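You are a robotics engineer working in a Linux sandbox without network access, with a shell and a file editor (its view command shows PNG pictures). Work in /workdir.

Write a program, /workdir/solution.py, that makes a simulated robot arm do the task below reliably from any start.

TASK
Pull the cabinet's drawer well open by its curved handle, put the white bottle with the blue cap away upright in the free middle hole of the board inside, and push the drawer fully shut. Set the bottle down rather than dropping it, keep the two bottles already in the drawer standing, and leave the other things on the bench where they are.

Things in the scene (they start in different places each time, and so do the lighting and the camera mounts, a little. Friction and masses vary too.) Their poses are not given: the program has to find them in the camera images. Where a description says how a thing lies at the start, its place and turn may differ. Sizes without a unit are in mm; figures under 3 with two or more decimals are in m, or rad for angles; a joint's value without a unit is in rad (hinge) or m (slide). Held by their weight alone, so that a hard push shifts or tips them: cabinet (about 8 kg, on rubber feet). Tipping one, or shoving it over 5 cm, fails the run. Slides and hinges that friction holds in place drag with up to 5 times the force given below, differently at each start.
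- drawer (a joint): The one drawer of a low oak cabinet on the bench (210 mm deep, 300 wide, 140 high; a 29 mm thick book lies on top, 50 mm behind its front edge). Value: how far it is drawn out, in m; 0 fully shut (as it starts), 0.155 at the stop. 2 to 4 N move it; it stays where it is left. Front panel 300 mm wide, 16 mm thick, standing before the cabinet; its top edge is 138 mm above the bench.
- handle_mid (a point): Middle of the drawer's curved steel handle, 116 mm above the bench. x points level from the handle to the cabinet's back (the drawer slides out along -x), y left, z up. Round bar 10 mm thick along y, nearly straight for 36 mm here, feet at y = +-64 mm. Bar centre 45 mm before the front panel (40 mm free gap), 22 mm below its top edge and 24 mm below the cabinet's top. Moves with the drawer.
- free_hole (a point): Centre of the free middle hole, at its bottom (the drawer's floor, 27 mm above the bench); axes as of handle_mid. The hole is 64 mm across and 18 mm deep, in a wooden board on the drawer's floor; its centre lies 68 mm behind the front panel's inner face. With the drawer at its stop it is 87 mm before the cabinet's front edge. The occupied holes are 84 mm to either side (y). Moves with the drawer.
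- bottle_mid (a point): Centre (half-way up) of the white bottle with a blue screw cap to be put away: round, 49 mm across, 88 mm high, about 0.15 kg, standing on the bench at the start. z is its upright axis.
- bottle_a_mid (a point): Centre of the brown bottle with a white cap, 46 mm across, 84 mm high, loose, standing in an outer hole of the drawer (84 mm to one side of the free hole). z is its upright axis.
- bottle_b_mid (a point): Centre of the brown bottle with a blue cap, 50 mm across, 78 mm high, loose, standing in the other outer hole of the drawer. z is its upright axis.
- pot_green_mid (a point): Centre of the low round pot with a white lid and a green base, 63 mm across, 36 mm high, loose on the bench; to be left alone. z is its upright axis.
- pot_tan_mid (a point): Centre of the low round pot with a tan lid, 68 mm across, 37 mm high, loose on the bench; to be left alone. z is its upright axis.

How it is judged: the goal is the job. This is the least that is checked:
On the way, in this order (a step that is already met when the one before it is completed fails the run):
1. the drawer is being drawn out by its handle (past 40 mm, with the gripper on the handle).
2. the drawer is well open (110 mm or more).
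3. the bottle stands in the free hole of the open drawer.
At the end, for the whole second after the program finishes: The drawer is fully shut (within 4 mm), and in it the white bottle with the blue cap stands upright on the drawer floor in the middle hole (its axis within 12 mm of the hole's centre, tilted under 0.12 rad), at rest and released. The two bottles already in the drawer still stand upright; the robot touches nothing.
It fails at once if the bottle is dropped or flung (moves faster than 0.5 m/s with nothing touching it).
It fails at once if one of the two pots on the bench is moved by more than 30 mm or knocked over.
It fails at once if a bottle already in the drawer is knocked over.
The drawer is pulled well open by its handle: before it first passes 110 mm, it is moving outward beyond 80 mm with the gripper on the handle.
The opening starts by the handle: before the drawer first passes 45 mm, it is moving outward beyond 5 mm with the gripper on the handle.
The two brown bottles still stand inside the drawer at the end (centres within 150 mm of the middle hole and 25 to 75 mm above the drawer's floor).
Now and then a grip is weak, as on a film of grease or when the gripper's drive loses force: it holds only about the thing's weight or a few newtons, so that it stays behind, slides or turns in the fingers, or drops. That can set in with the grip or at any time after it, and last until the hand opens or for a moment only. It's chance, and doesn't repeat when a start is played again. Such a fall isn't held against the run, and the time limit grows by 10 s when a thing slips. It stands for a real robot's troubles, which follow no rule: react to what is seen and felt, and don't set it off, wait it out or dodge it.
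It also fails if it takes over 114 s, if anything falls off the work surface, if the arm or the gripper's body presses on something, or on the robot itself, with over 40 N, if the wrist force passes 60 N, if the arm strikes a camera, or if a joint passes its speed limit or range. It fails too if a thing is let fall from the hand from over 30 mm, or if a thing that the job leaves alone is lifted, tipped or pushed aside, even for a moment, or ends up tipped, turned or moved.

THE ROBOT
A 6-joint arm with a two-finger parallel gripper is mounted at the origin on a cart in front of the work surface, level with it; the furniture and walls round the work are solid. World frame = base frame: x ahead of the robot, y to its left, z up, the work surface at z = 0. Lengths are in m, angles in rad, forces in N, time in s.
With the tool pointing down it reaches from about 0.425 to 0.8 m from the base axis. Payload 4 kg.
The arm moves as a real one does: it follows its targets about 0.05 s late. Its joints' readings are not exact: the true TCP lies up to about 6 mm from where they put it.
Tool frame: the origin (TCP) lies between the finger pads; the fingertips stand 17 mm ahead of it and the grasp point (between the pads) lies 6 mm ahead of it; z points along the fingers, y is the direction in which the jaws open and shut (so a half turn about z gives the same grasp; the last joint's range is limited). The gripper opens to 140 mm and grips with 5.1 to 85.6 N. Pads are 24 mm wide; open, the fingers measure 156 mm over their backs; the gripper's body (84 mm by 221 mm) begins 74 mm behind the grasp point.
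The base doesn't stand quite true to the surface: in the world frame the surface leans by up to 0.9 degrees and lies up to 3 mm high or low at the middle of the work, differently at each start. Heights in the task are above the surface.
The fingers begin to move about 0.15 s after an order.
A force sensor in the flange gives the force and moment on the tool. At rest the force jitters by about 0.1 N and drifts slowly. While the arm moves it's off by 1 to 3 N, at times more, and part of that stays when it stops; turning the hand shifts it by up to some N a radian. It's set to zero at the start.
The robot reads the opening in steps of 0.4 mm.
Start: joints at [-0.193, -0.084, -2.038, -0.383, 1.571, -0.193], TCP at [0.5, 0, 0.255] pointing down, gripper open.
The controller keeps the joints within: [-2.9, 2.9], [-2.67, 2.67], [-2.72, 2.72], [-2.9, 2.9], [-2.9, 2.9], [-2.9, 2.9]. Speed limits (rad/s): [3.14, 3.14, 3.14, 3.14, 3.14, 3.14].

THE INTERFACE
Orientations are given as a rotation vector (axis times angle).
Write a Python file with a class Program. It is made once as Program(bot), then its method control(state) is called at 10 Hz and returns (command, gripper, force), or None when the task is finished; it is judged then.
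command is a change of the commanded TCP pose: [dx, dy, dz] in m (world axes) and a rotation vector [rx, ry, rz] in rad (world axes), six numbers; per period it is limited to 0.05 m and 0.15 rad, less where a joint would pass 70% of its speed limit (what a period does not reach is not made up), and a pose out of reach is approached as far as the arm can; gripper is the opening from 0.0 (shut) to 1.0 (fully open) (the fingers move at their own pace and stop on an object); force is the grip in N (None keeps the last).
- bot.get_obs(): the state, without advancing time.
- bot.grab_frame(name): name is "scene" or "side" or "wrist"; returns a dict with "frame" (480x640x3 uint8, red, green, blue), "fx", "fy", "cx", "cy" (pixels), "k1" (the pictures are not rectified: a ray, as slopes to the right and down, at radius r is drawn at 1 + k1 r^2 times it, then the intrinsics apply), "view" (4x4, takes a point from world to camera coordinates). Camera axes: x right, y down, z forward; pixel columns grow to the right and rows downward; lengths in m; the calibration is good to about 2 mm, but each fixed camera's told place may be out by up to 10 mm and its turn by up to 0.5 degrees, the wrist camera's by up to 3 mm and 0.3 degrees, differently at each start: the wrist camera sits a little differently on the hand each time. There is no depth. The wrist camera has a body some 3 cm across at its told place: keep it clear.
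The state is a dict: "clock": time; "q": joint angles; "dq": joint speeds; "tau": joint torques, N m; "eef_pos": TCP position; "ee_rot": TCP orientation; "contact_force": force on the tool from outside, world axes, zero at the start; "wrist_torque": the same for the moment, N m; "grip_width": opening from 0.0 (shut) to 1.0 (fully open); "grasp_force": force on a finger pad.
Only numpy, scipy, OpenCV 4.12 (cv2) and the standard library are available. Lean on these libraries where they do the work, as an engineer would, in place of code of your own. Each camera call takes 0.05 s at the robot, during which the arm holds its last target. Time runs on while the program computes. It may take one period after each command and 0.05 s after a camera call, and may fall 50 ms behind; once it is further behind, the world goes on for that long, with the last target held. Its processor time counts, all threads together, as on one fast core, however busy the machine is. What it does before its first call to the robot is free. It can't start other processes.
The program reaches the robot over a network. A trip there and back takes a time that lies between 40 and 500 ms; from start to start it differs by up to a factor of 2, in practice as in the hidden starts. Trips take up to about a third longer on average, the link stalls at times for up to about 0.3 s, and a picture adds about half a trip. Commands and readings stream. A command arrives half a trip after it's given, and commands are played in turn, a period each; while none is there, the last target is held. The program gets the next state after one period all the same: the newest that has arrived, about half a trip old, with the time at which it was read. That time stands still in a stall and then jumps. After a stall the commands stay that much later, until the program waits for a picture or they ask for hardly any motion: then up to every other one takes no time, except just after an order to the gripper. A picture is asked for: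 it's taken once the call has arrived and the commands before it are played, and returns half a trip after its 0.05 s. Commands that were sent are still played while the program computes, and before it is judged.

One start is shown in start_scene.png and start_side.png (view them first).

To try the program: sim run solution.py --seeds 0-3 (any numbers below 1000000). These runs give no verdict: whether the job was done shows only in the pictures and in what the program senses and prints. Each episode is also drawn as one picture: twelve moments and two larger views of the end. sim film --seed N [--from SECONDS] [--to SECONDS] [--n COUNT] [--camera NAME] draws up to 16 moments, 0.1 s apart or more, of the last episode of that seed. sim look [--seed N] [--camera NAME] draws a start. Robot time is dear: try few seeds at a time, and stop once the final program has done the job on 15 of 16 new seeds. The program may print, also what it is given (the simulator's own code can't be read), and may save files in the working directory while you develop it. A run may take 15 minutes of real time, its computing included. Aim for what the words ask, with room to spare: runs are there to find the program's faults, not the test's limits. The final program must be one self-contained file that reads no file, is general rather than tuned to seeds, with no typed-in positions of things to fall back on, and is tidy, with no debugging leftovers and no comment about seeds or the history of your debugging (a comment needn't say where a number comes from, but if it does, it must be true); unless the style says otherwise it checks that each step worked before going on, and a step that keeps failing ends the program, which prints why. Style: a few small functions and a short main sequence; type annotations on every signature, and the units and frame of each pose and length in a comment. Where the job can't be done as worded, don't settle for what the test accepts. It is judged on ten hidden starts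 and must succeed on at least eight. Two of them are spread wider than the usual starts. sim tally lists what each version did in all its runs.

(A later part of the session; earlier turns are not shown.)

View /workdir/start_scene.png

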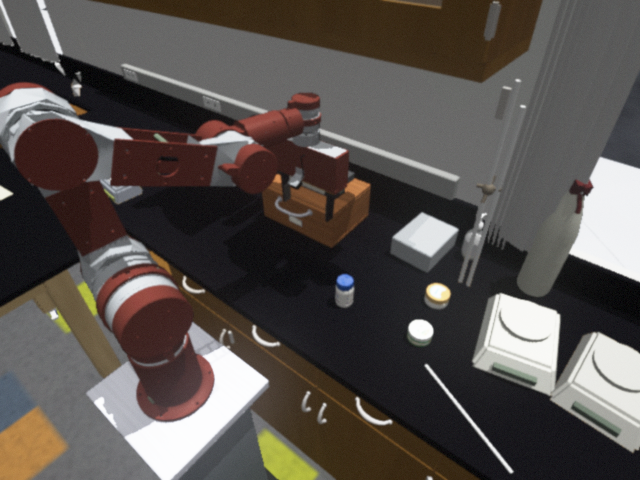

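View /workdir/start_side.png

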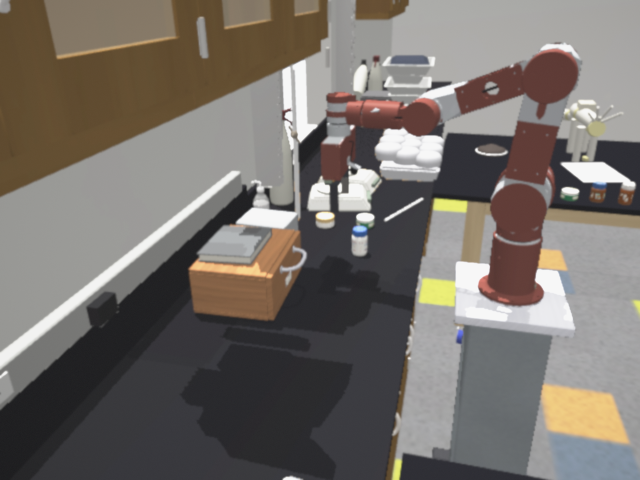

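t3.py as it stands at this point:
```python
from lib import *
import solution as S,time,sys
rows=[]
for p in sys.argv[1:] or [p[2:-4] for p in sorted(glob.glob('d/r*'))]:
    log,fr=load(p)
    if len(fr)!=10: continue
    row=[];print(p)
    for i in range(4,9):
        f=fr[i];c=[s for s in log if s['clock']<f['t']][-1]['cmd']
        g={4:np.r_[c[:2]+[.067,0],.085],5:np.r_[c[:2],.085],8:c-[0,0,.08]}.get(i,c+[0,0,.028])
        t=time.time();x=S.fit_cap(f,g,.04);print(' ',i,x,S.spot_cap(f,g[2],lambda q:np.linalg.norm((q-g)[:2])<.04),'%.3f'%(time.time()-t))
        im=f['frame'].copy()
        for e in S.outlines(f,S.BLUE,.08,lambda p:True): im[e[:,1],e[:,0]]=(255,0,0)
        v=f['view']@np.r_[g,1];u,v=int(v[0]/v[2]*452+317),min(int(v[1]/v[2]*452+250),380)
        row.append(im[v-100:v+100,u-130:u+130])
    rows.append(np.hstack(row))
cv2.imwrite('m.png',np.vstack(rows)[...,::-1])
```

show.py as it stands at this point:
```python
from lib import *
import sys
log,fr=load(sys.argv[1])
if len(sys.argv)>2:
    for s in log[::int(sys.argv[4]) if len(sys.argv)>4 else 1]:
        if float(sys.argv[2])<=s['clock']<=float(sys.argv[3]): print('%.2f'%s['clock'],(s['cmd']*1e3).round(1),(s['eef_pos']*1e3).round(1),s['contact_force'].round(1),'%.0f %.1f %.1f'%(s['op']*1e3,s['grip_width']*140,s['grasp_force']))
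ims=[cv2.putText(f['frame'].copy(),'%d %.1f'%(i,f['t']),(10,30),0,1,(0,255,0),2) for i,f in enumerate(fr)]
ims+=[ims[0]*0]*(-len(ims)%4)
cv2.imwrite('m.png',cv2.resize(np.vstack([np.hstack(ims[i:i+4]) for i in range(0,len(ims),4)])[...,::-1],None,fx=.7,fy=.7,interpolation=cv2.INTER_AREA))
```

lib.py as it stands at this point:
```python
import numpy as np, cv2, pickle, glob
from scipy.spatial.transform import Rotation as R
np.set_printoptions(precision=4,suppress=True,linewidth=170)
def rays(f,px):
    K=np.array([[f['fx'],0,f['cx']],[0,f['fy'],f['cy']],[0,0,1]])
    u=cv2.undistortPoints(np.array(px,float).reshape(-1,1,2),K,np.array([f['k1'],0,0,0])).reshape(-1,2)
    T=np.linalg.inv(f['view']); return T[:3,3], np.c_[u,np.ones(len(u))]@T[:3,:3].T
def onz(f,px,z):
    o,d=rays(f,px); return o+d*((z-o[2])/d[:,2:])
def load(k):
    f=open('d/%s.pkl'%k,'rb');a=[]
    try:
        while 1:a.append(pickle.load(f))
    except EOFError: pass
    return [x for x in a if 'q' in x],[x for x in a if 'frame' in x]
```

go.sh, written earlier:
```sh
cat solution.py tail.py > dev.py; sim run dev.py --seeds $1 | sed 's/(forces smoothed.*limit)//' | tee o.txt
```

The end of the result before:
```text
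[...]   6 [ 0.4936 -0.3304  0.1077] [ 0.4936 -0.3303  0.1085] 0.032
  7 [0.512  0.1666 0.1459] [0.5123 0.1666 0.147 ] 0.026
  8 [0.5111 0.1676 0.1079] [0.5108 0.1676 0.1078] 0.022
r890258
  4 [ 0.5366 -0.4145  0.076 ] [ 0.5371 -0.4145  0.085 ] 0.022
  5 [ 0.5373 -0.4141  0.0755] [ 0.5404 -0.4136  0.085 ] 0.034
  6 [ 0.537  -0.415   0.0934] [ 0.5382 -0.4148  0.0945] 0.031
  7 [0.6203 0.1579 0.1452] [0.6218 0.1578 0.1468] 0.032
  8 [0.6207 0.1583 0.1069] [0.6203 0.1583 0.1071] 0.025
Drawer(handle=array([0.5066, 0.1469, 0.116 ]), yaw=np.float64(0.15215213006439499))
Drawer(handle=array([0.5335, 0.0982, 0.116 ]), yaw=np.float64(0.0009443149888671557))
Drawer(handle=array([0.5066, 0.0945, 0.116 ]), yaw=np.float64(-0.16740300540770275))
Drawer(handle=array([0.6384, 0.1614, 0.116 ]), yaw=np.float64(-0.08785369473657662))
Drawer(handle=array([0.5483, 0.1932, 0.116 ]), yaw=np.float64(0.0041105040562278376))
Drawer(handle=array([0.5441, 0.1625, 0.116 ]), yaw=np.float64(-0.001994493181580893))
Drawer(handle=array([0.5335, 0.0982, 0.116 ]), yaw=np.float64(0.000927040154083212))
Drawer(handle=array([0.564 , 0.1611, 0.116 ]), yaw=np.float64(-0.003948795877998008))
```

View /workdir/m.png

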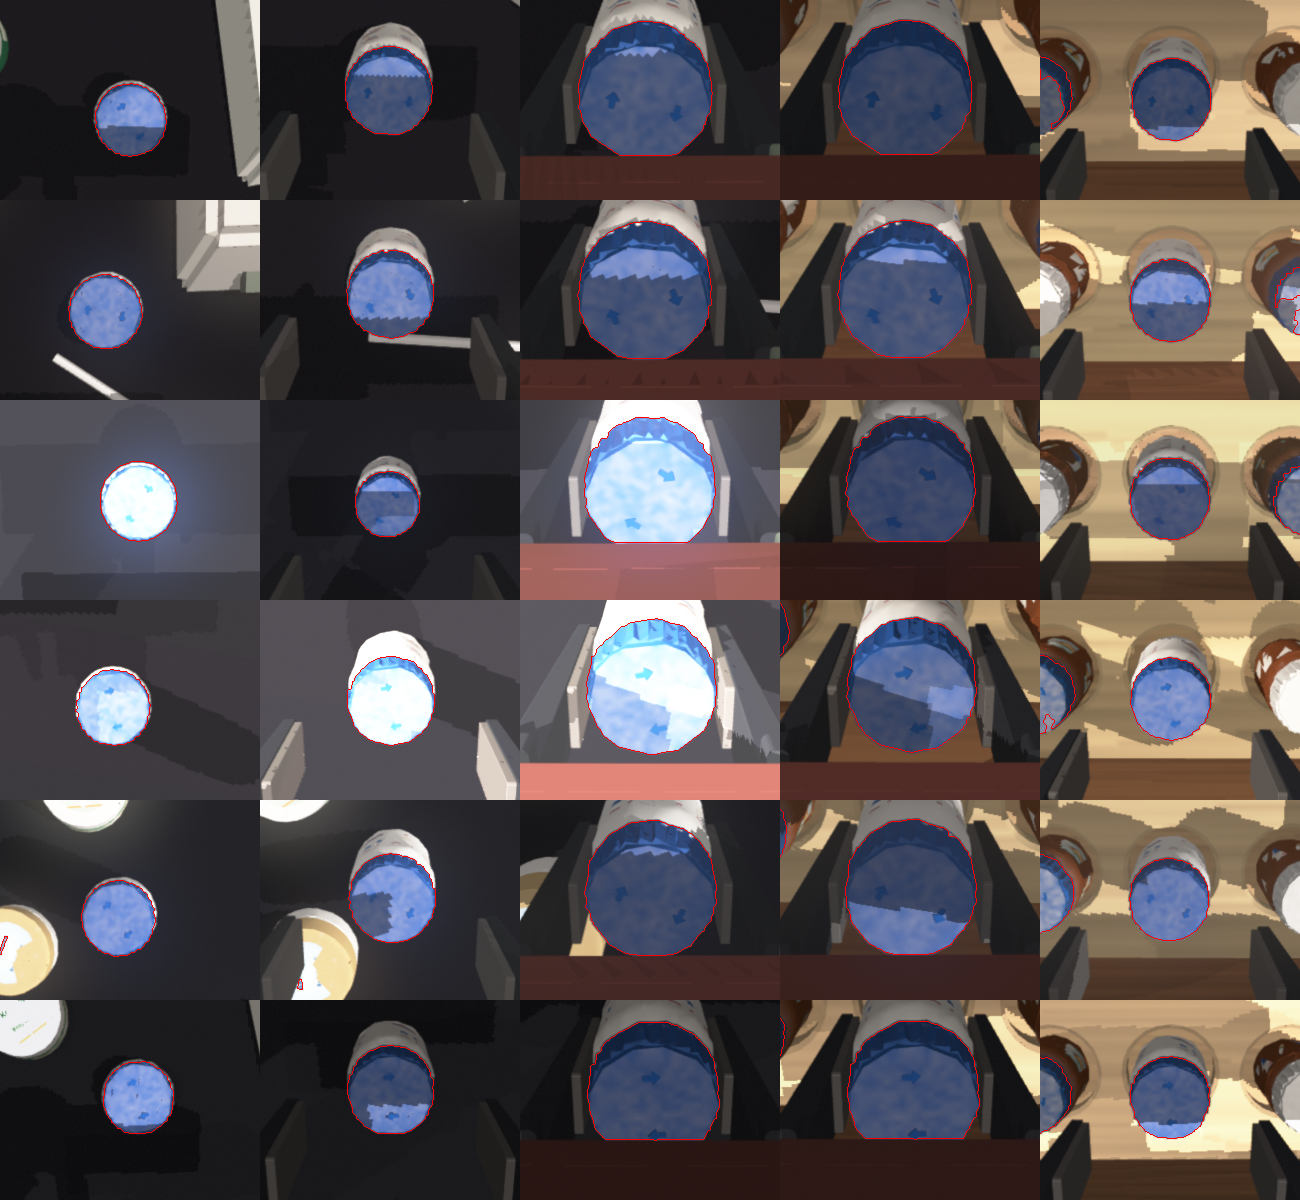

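```bash
cd /workdir; sh go.sh 30-39 | grep -v -e 'DBG drawer' -e printed -e drawn
```

```text
seed 30: ran (52.86 s)
  peaks : {'wrist_N': 32.49, 'joint_speed': 0.4}
    log r816651
    DBG slide [-0.      0.0006 -0.0033] [ 8.0866  1.5098 -2.9226] 0.009305425032037592 [ 0.0018  0.0007 -0.0006]
    DBG opening 0.145 [0.1441] 14.375
    DBG cap [ 0.4434 -0.2619  0.088 ] [ 0.4346 -0.2595  0.0871] -1.0471975511965976
    DBG hold [-0.0004  0.     -0.0262] 0.04730257724619109 24.999838944204384 23.5
    DBG hold [-0.0006  0.0001 -0.025 ] 0.04730257724619109 24.99975350619934 28.175
    DBG set True [ 0.0009 -0.      0.0008]
    DBG seated [ 0.      0.0009 -0.0026]
    DBG slide [ 0.     -0.0009  0.0046] [-8.2169 -1.2968  3.7455] 0.009305425032037592 [-0.0026 -0.0009  0.002 ]
    DBG felt True 0.0017864948436997834
    DBG opening 0.0 [0.0002] 50.95
    Done: the bottle is put away and the drawer is shut.
seed 31: ran (55.38 s)
  peaks : {'wrist_N': 30.22, 'joint_speed': 0.39}
    log r626349
    DBG slide [-0.     -0.0004 -0.0041] [ 9.1425  0.1975 -3.5604] 0.009305425032037592 [ 0.0017  0.0003 -0.0013]
    DBG opening 0.145 [0.142] 15.4
    DBG cap [ 0.5498 -0.2774  0.088 ] [ 0.5481 -0.2821  0.0861] 0.0
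    DBG hold [-0.0007  0.002  -0.0247] 0.046527125160187956 24.99994499024524 24.675
    DBG hold [-0.0003  0.0022 -0.0246] 0.046527125160187956 25.00001255981715 29.6167
    DBG set True [ 0.0012  0.     -0.001 ]
    DBG seated [ 0.0001 -0.0002 -0.0026]
    DBG slide [0.     0.0003 0.0042] [-8.6549 -0.1009  4.4221] 0.009305425032037592 [-0.0019 -0.0003  0.0022]
    DBG felt True -0.0006610813746230002
    DBG opening 0.0 [0.0001] 53.25
    Done: the bottle is put away and the drawer is shut.
seed 32: ran (55.86 s)
  peaks : {'wrist_N': 21.05, 'joint_speed': 0.4}
    log r060599
    DBG slide [-0.0001 -0.0011 -0.0011] [ 3.5127 -0.342   1.5976] 0.009305425032037592 [ 0.0003 -0.0005 -0.0001]
    DBG opening 0.145 [0.1443] 15.5583
    DBG cap [ 0.4964 -0.2178  0.088 ] [ 0.5002 -0.2147  0.0895] 0.0
    DBG hold [-0.0006 -0.0004 -0.0256] 0.04691485120318953 24.999550743377768 25.2833
    DBG hold [-0.0005 -0.0003 -0.0248] 0.04691485120318953 25.00003849156201 30.3417
    DBG set True [0.0011 0.0001 0.0017]
    DBG seated [-0.0004  0.0005 -0.0013]
    DBG slide [0.     0.0007 0.0012] [-1.4414  1.515  -4.9343] 0.009305425032037592 [0.0001 0.0003 0.0016]
    DBG felt True 0.00021509377815159705
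    DBG opening 0.0 [0.0003] 53.7
    Done: the bottle is put away and the drawer is shut.
seed 33: ran (50.76 s)
  peaks : {'wrist_N': 26.01, 'joint_speed': 0.4}
    log r039223
    DBG slide [ 0.0001  0.0006 -0.0019] [ 7.0849 -0.403   0.3142] 0.009305425032037592 [ 0.0035 -0.0007  0.0022]
    DBG opening 0.145 [0.1386] 14.35
    DBG cap [ 0.6587 -0.2644  0.088 ] [ 0.6612 -0.2534  0.0839] 0.0
    DBG hold [-0.0002 -0.0003 -0.0257] 0.04730257724619109 25.000234103790717 22.95
    DBG hold [-0.0006 -0.0002 -0.0243] 0.04730257724619109 25.000371917994926 27.975
    DBG set True [0.001  0.0001 0.0018]
    DBG seated [0.0004 0.0002 0.0002]
    DBG slide [-0.     -0.0001  0.0015] [-7.4701  1.0993  0.4463] 0.009305425032037592 [-0.0028  0.0007 -0.0012]
    DBG felt True -0.00251577950691815
    DBG opening 0.0 [-0.0001] 48.9083
    Done: the bottle is put away and the drawer is shut.
seed 34: ran (53.82 s)
  peaks : {'wrist_N': 24.18, 'joint_speed': 0.39}
    log r438164
    DBG slide [-0.0001  0.0011 -0.0017] [ 5.0444 -1.134   6.2678] 0.009305425032037592 [0.0022 0.0007 0.001 ]
    DBG opening 0.145 [0.1449] 14.5083
    DBG cap [ 0.5817 -0.3821  0.088 ] [ 0.5776 -0.3837  0.0805] 0.0
    DBG hold [ 0.001  -0.0011 -0.0295] 0.04769030328919266 25.000241725647356 23.7667
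    DBG hold [ 0.0006 -0.001  -0.0277] 0.04769030328919266 24.99994176592736 29.475
    DBG set True [0.0009 0.0002 0.0024]
    DBG seated [-0.0004  0.0001 -0.0013]
    DBG slide [ 0.0001 -0.0012  0.0027] [-4.109  -0.222  -0.6462] 0.009305425032037592 [-0.0024 -0.0007  0.0002]
    DBG felt True 0.0024877992934225217
    DBG opening 0.0 [0.0003] 51.9917
    Done: the bottle is put away and the drawer is shut.
seed 35: ran (53.98 s)
  peaks : {'wrist_N': 33.08, 'joint_speed': 0.41}
    log r861463
    DBG slide [-0.0001  0.0006 -0.002 ] [ 7.4284  3.2109 -0.2314] 0.009305425032037592 [0.0028 0.0019 0.0012]
    DBG opening 0.145 [0.1436] 14.0083
    DBG cap [ 0.5125 -0.472   0.088 ] [ 0.51   -0.4573  0.079 ] 1.308996938995747
    DBG hold [-0.      0.0007 -0.0275] 0.04730257724619109 24.999720113701187 24.1
    DBG hold [-0.0002  0.0007 -0.0265] 0.04730257724619109 24.999887108278926 29.45
    DBG set True [0.0008 0.0001 0.0023]
    DBG seated [ 0.0006  0.0004 -0.0016]
    DBG slide [ 0.     -0.0002  0.0032] [-8.1327 -3.4183  1.4374] 0.009305425032037592 [-0.0027 -0.0018  0.0007]
    DBG felt True 0.0023893495501109163
    DBG opening 0.0 [0.0002] 52.0917
    Done: the bottle is put away and the drawer is shut.
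seed 36: ran (53.29 s)
  peaks : {'wrist_N': 26.41, 'joint_speed': 0.4}
    log r506851
    DBG slide [-0.     -0.0005 -0.0014] [ 7.6692  0.7496 -0.0397] 0.009305425032037592 [0.0025 0.0008 0.002 ]
    DBG opening 0.145 [0.1421] 14.625
    DBG cap [ 0.5972 -0.2791  0.088 ] [ 0.5912 -0.284   0.0868] 0.0
    DBG hold [-0.0013  0.0009 -0.0252] 0.0461393991171864 24.99987236049492 23.35
    DBG hold [-0.001   0.001  -0.0249] 0.0461393991171864 24.99980738852173 28.075
    DBG set True [ 0.0007 -0.0001  0.001 ]
    DBG seated [0.0008 0.0003 0.0002]
    DBG slide [0.     0.0002 0.0025] [-6.7213  0.5561  1.5762] 0.009305425032037592 [-0.0031 -0.0008 -0.0008]
    DBG felt True -0.00027147768986329784
    DBG opening 0.0 [-0.0001] 51.3
    Done: the bottle is put away and the drawer is shut.
seed 37: ran (58.03 s)
  peaks : {'wrist_N': 27.2, 'joint_speed': 0.4}
    log r418650
    DBG slide [-0.      0.0002 -0.0023] [ 6.5382  1.0401 -0.2254] 0.009305425032037592 [0.0024 0.0005 0.0011]
    DBG opening 0.145 [0.1429] 15.4333
    DBG cap [ 0.5782 -0.2583  0.088 ] [ 0.5724 -0.2547  0.0884] -0.5235987755982988
    DBG hold [-0.0012 -0.0011 -0.0246] 0.04730257724619109 25.000000827021722 25.2667
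    DBG hold [-0.0013 -0.001  -0.0235] 0.04730257724619109 24.99979582062224 30.15
    DBG set True [0.0007 0.0001 0.0011]
    DBG seated [ 0.0005 -0.0002 -0.0013]
    DBG slide [ 0.     -0.0005  0.0035] [-6.4284 -0.6354  2.5078] 0.009305425032037592 [-0.0032 -0.0006  0.0001]
    DBG felt True 0.0009597417124083058
    DBG opening 0.0 [0.0001] 55.8333
    Done: the bottle is put away and the drawer is shut.
seed 38: ran (58.88 s)
  peaks : {'wrist_N': 31.03, 'joint_speed': 0.4}
    log r613600
    DBG slide [ 0.     -0.0003 -0.0031] [ 5.6663 -0.6379 -2.321 ] 0.009305425032037592 [ 0.0019  0.     -0.0003]
    DBG opening 0.145 [0.145] 15.35
    DBG cap [ 0.4673 -0.3338  0.088 ] [ 0.4669 -0.3261  0.0952] -0.7853981633974483
    DBG hold [-0.0005  0.0003 -0.0249] 0.04769030328919266 24.999956811661832 25.8083
    DBG hold [-0.0011  0.0006 -0.0199] 0.04730257724619109 24.99987730232533 31.1
    DBG set True [0.0016 0.0001 0.001 ]
    DBG seated [-0.0068  0.0011 -0.0167]
    DBG slide [-0.      0.0003  0.0044] [-5.9837 -0.4626  2.2458] 0.009305425032037592 [-0.0024 -0.0003  0.0019]
    DBG felt True 0.0024582786601606683
    DBG opening 0.0 [0.0001] 56.6917
    Done: the bottle is put away and the drawer is shut.
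seed 39: ran (57.29 s)
  peaks : {'wrist_N': 20.3, 'joint_speed': 0.39}
    log r243855
    DBG slide [ 0.      0.0005 -0.0018] [ 2.4167 -1.1101  2.0734] 0.009305425032037592 [ 0.0006  0.0005 -0.0007]
    DBG opening 0.145 [0.1439] 15.6333
    DBG cap [ 0.5106 -0.4043  0.088 ] [ 0.5014 -0.4     0.0805] 0.0
    DBG hold [ 0.0001  0.0016 -0.0263] 0.04691485120318953 24.999751586738057 26.0833
    DBG hold [ 0.0002  0.0015 -0.0255] 0.04691485120318953 25.000035370230762 32.3917
    DBG set True [0.0007 0.0001 0.0001]
    DBG seated [-0.0001  0.0004 -0.0014]
    DBG slide [-0.     -0.0003  0.0018] [-1.7178  2.1861 -4.0298] 0.009305425032037592 [-0.0002 -0.0007  0.0019]
    DBG felt True -8.245946172379927e-05
    DBG opening 0.0 [-0.0001] 55.2
    Done: the bottle is put away and the drawer is shut.
10 run
```

```bash
cd /workdir; python3 t3.py r613600 r418650 r039223 r861463 >/dev/null; cp m.png m2.png; python3 show.py r613600 24 38 3
```

View /workdir/m2.png

View /workdir/m.png

```text
24.02 [ 467.8 -326.5   62.3] [ 467.9 -326.5   62.9] [-0.2  0.  -0.4] 0 47.7 25.0
24.32 [ 467.8 -326.5   72.3] [ 467.8 -326.5   62.9] [-0.2 -0.  -0. ] 0 47.7 25.0
24.62 [ 467.8 -326.5   82.3] [ 467.6 -326.4   62.9] [ 0.4  0.4 -0.9] 0 47.7 25.0
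24.92 [ 467.8 -326.5   82.3] [ 467.3 -326.    74. ] [-0.1  0.1 -1.3] 0 47.7 25.0
25.91 [ 467.8 -326.5   97.6] [ 467.8 -326.4   82.8] [-0.8  0.8 -2. ] 0 47.7 25.0
26.21 [ 467.8 -326.5  159. ] [ 467.8 -326.4   82.8] [-0.7  0.6 -1.8] 0 47.7 25.0
26.51 [ 467.8 -326.5  209.1] [ 467.  -325.7  101.1] [-1.   1.  -2.2] 0 47.7 25.0
26.81 [ 468.5 -318.1  213. ] [ 467.8 -326.4  166.2] [-0.  -0.9 -3.2] 0 47.7 25.0
27.11 [ 471.8 -275.9  213. ] [ 468.3 -326.9  213.1] [-0.4  0.7 -0.5] 0 47.7 25.0
27.41 [ 477.4 -205.3  213. ] [ 468.  -315.   212.2] [-0.1 -0.7 -1.5] 0 47.7 25.0
27.71 [ 484.2 -119.2  213. ] [ 472.4 -269.2  213.6] [-1.3 -1.6 -2.1] 0 47.7 25.0
28.01 [491.1 -33.1 213. ] [ 478.2 -196.3  214. ] [ 0.4 -1.  -1.7] 0 47.7 25.0
28.31 [496.7  37.5 213. ] [ 485.1 -109.3  214.4] [ 0.1 -1.  -1.1] 0 47.7 25.0
28.61 [500.   79.7 213. ] [491.7 -24.  214.7] [ 0.2  0.9 -3.1] 0 47.7 15.7
28.91 [500.7  88.1 211.2] [496.3  44.5 214.5] [ 0.4  1.  -1.2] 0 47.3 25.0
29.21 [500.7  88.1 186.1] [499.7  82.9 213.9] [-0.2  0.5 -1.1] 0 47.3 25.0
29.51 [500.7  88.1 147.9] [501.8  88.1 211.9] [0.2 0.1 0.1] 0 47.3 25.0
29.81 [500.7  88.1 122.9] [501.   88.1 183.1] [ 0.1  0.2 -0.4] 0 47.3 25.0
30.11 [500.7  88.1 121. ] [500.7  88.1 144.4] [-0.5 -0.2 -1. ] 0 47.3 25.0
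31.10 [500.7  88.2 120.1] [500.8  88.1 121.6] [ 0.4  0.4 -1.5] 0 47.3 25.0
31.40 [501.1  88.5 111.9] [500.8  88.2 121.6] [ 0.1  0.2 -1.3] 0 47.3 25.0
31.70 [501.2  88.5 111. ] [501.2  88.2 120.8] [-0.5  0.2 -0.4] 0 47.3 25.0
32.00 [501.2  88.5 109. ] [500.8  88.2 111.5] [-0.  -0.2 -0.8] 0 47.3 25.0
32.30 [501.2  88.5 106. ] [501.1  88.3 111.2] [ 0.7 -0.  -0.8] 0 47.3 25.0
32.60 [501.2  88.5 103. ] [501.2  88.5 109.3] [-0.5 -0.7 -1.9] 0 47.3 25.0
32.90 [501.2  88.5 100. ] [501.2  88.5 106.2] [-0.2 -0.7 -1.5] 0 47.3 25.0
33.20 [501.2  88.5  97. ] [501.2  88.5 103.1] [-0.5 -0.2 -1.3] 0 47.3 25.0
33.50 [501.2  88.5  94. ] [501.2  88.6 100.1] [-0.  -0.5 -1.6] 0 47.3 25.0
33.80 [501.2  88.5  91. ] [501.2  88.5  97.2] [-0.1  0.5 -1.5] 0 47.3 25.0
34.10 [501.2  88.5  88. ] [501.2  88.5  94.1] [ 0.3 -0.2 -1.5] 0 47.3 25.0
34.40 [501.2  88.5  85. ] [501.2  88.5  91.1] [ 0.4 -0.4 -2. ] 0 47.3 25.0
34.70 [501.2  88.5  82.1] [502.   88.6  89.1] [-1.   0.   2.6] 0 47.3 25.0
35.00 [501.2  88.5  88. ] [504.4  88.7  88.7] [-5.4 -0.  16.8] 70 47.3 25.0
35.30 [501.2  88.5  88. ] [505.8  88.8  88.7] [ 1.7  1.2 13.9] 70 47.3 25.0
35.60 [501.2  88.5  88. ] [501.1  88.8  88.4] [-0.  -0.8 -0.4] 70 64.8 0.0
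35.90 [501.   88.4 108.6] [501.   88.8  88.3] [-0.  -0.5  0.3] 70 70.2 0.0
36.20 [500.5  88.1 153.4] [500.5  88.5  88.1] [ 0.5 -0.6 -0.5] 70 70.2 0.0
36.50 [500.2  87.9 185.4] [500.2  88.4 112.4] [ 0.3 -0.  -0.5] 70 70.2 0.0
36.80 [500.1  87.9 187.9] [500.1  88.2 158.5] [ 0.  -0.2  1.2] 70 70.2 0.0
37.79 [497.   87.7 187.5] [500.   87.8 188.2] [-1.   0.3  0.7] 45 70.2 0.0
```

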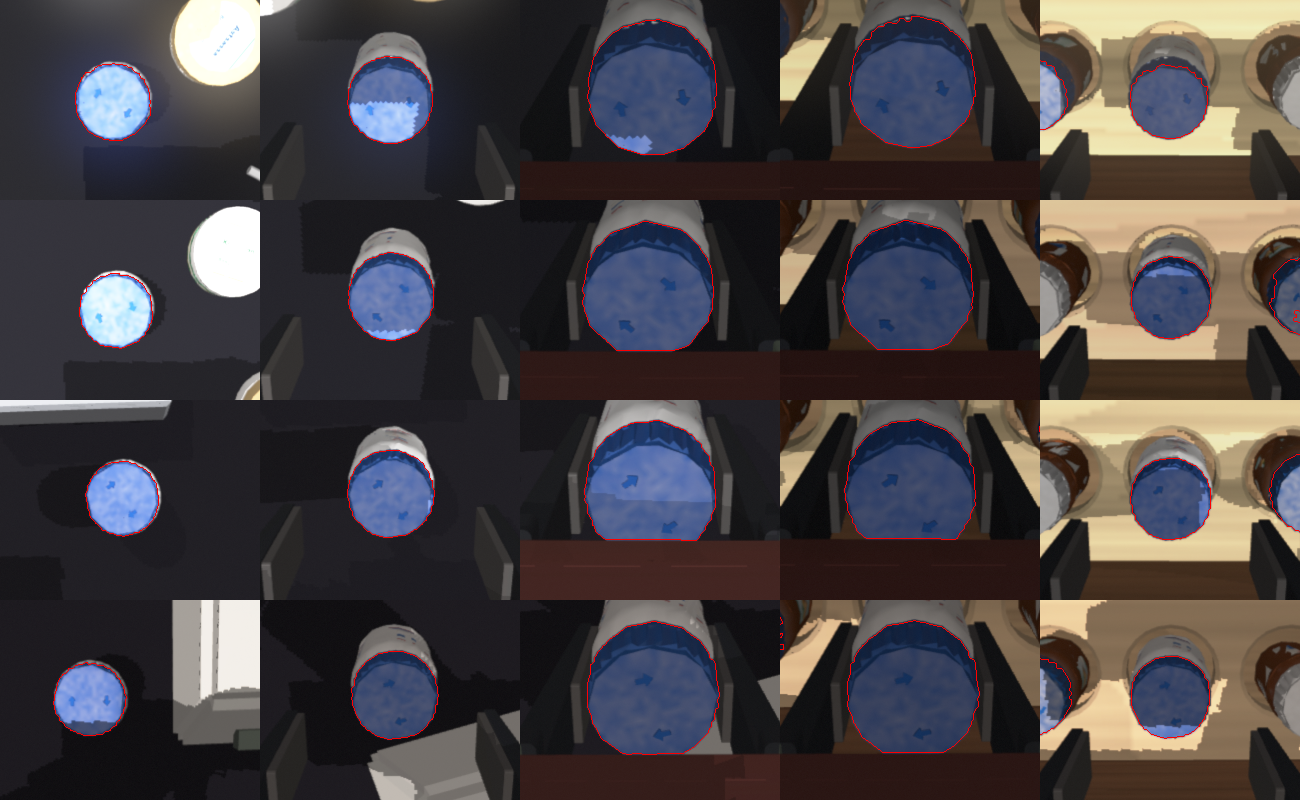

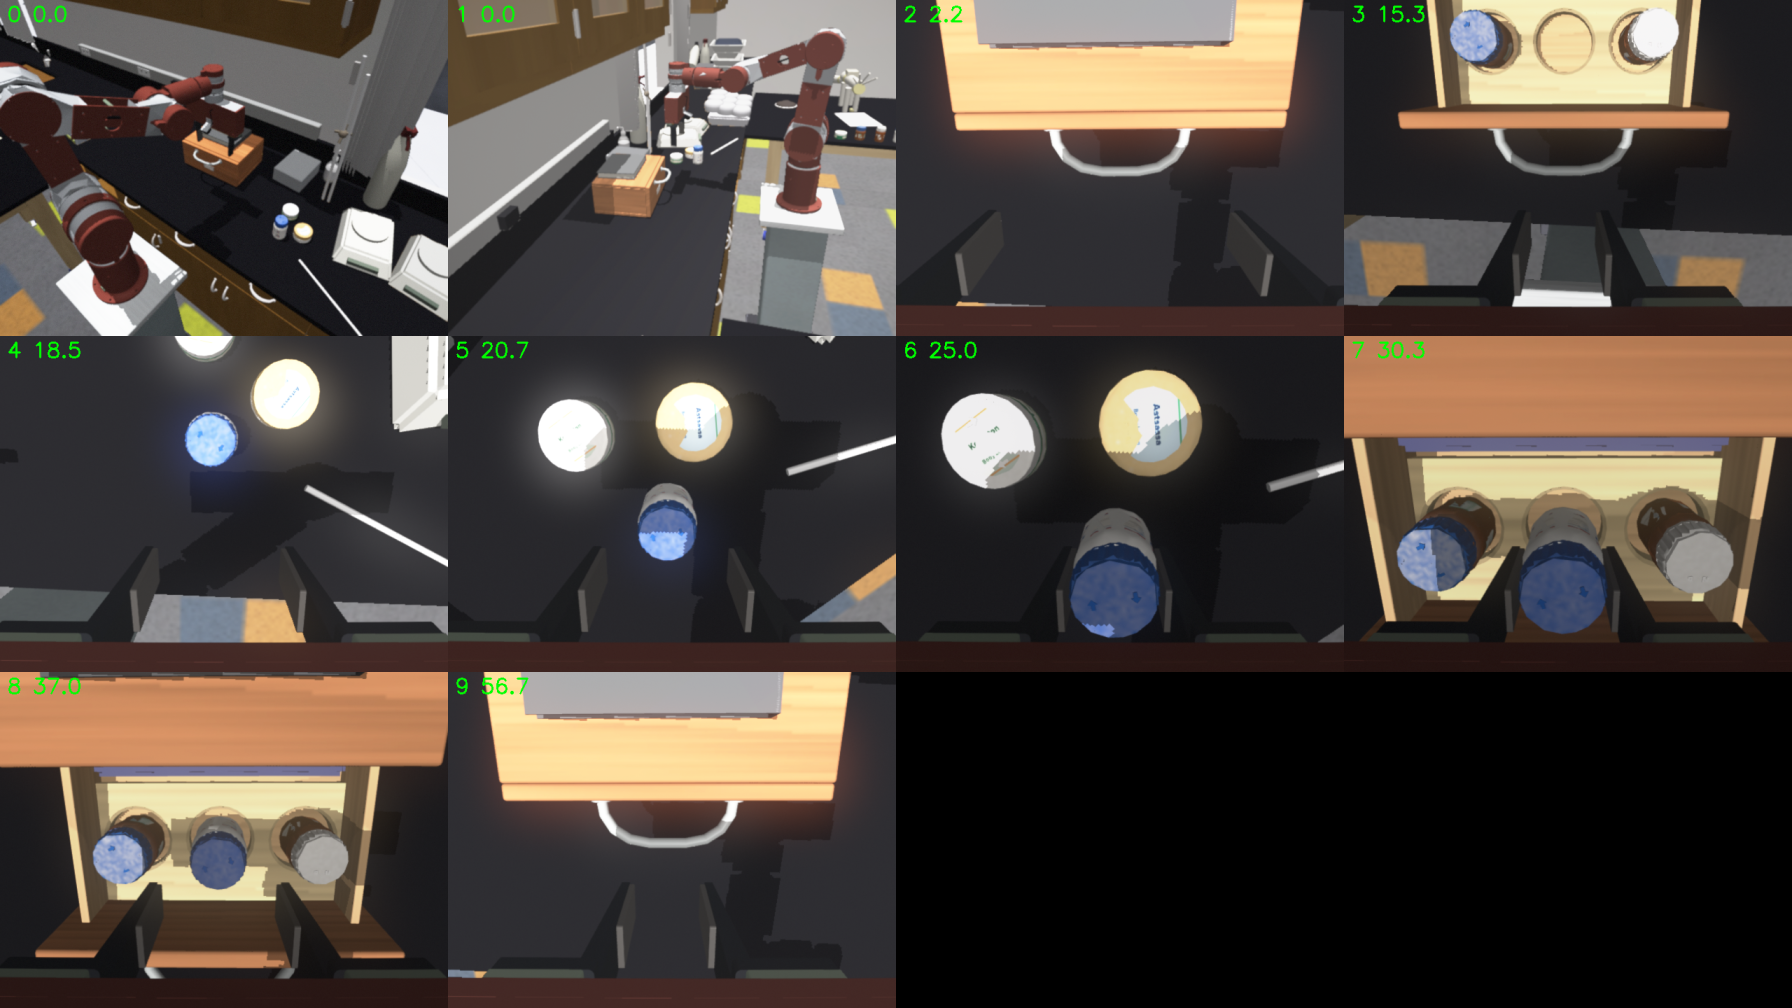

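```bash
cd /workdir; python3 -c "
from lib import *
im=load('r613600')[1][8]['frame'];h=cv2.cvtColor(im,cv2.COLOR_RGB2HSV)
for v in range(214,244,3):print(v,im[v,312],h[v,312])
print('box',im[143,312],h[143,312])
fr=load('r039223')[1]
a=cv2.resize(fr[0]['frame'][60:330,320:680-40],(569,480))
cv2.imwrite('m.png',np.hstack([a,fr[4]['frame'],load('r438164')[1][5]['frame']])[...,::-1])
"
```

View /workdir/m.png

```text
214 [105 100  93] [ 18  29 105]
217 [103  99  93] [ 18  25 103]
220 [120 116 110] [ 18  21 120]
223 [116 112 106] [ 18  22 116]
226 [117 114 109] [ 19  17 117]
229 [55 57 69] [116  52  69]
232 [54 56 69] [116  55  69]
235 [54 57 73] [115  66  73]
238 [52 58 78] [113  85  78]
241 [ 82  91 123] [113  85 123]
box [117 115 149] [122  58 149]
```

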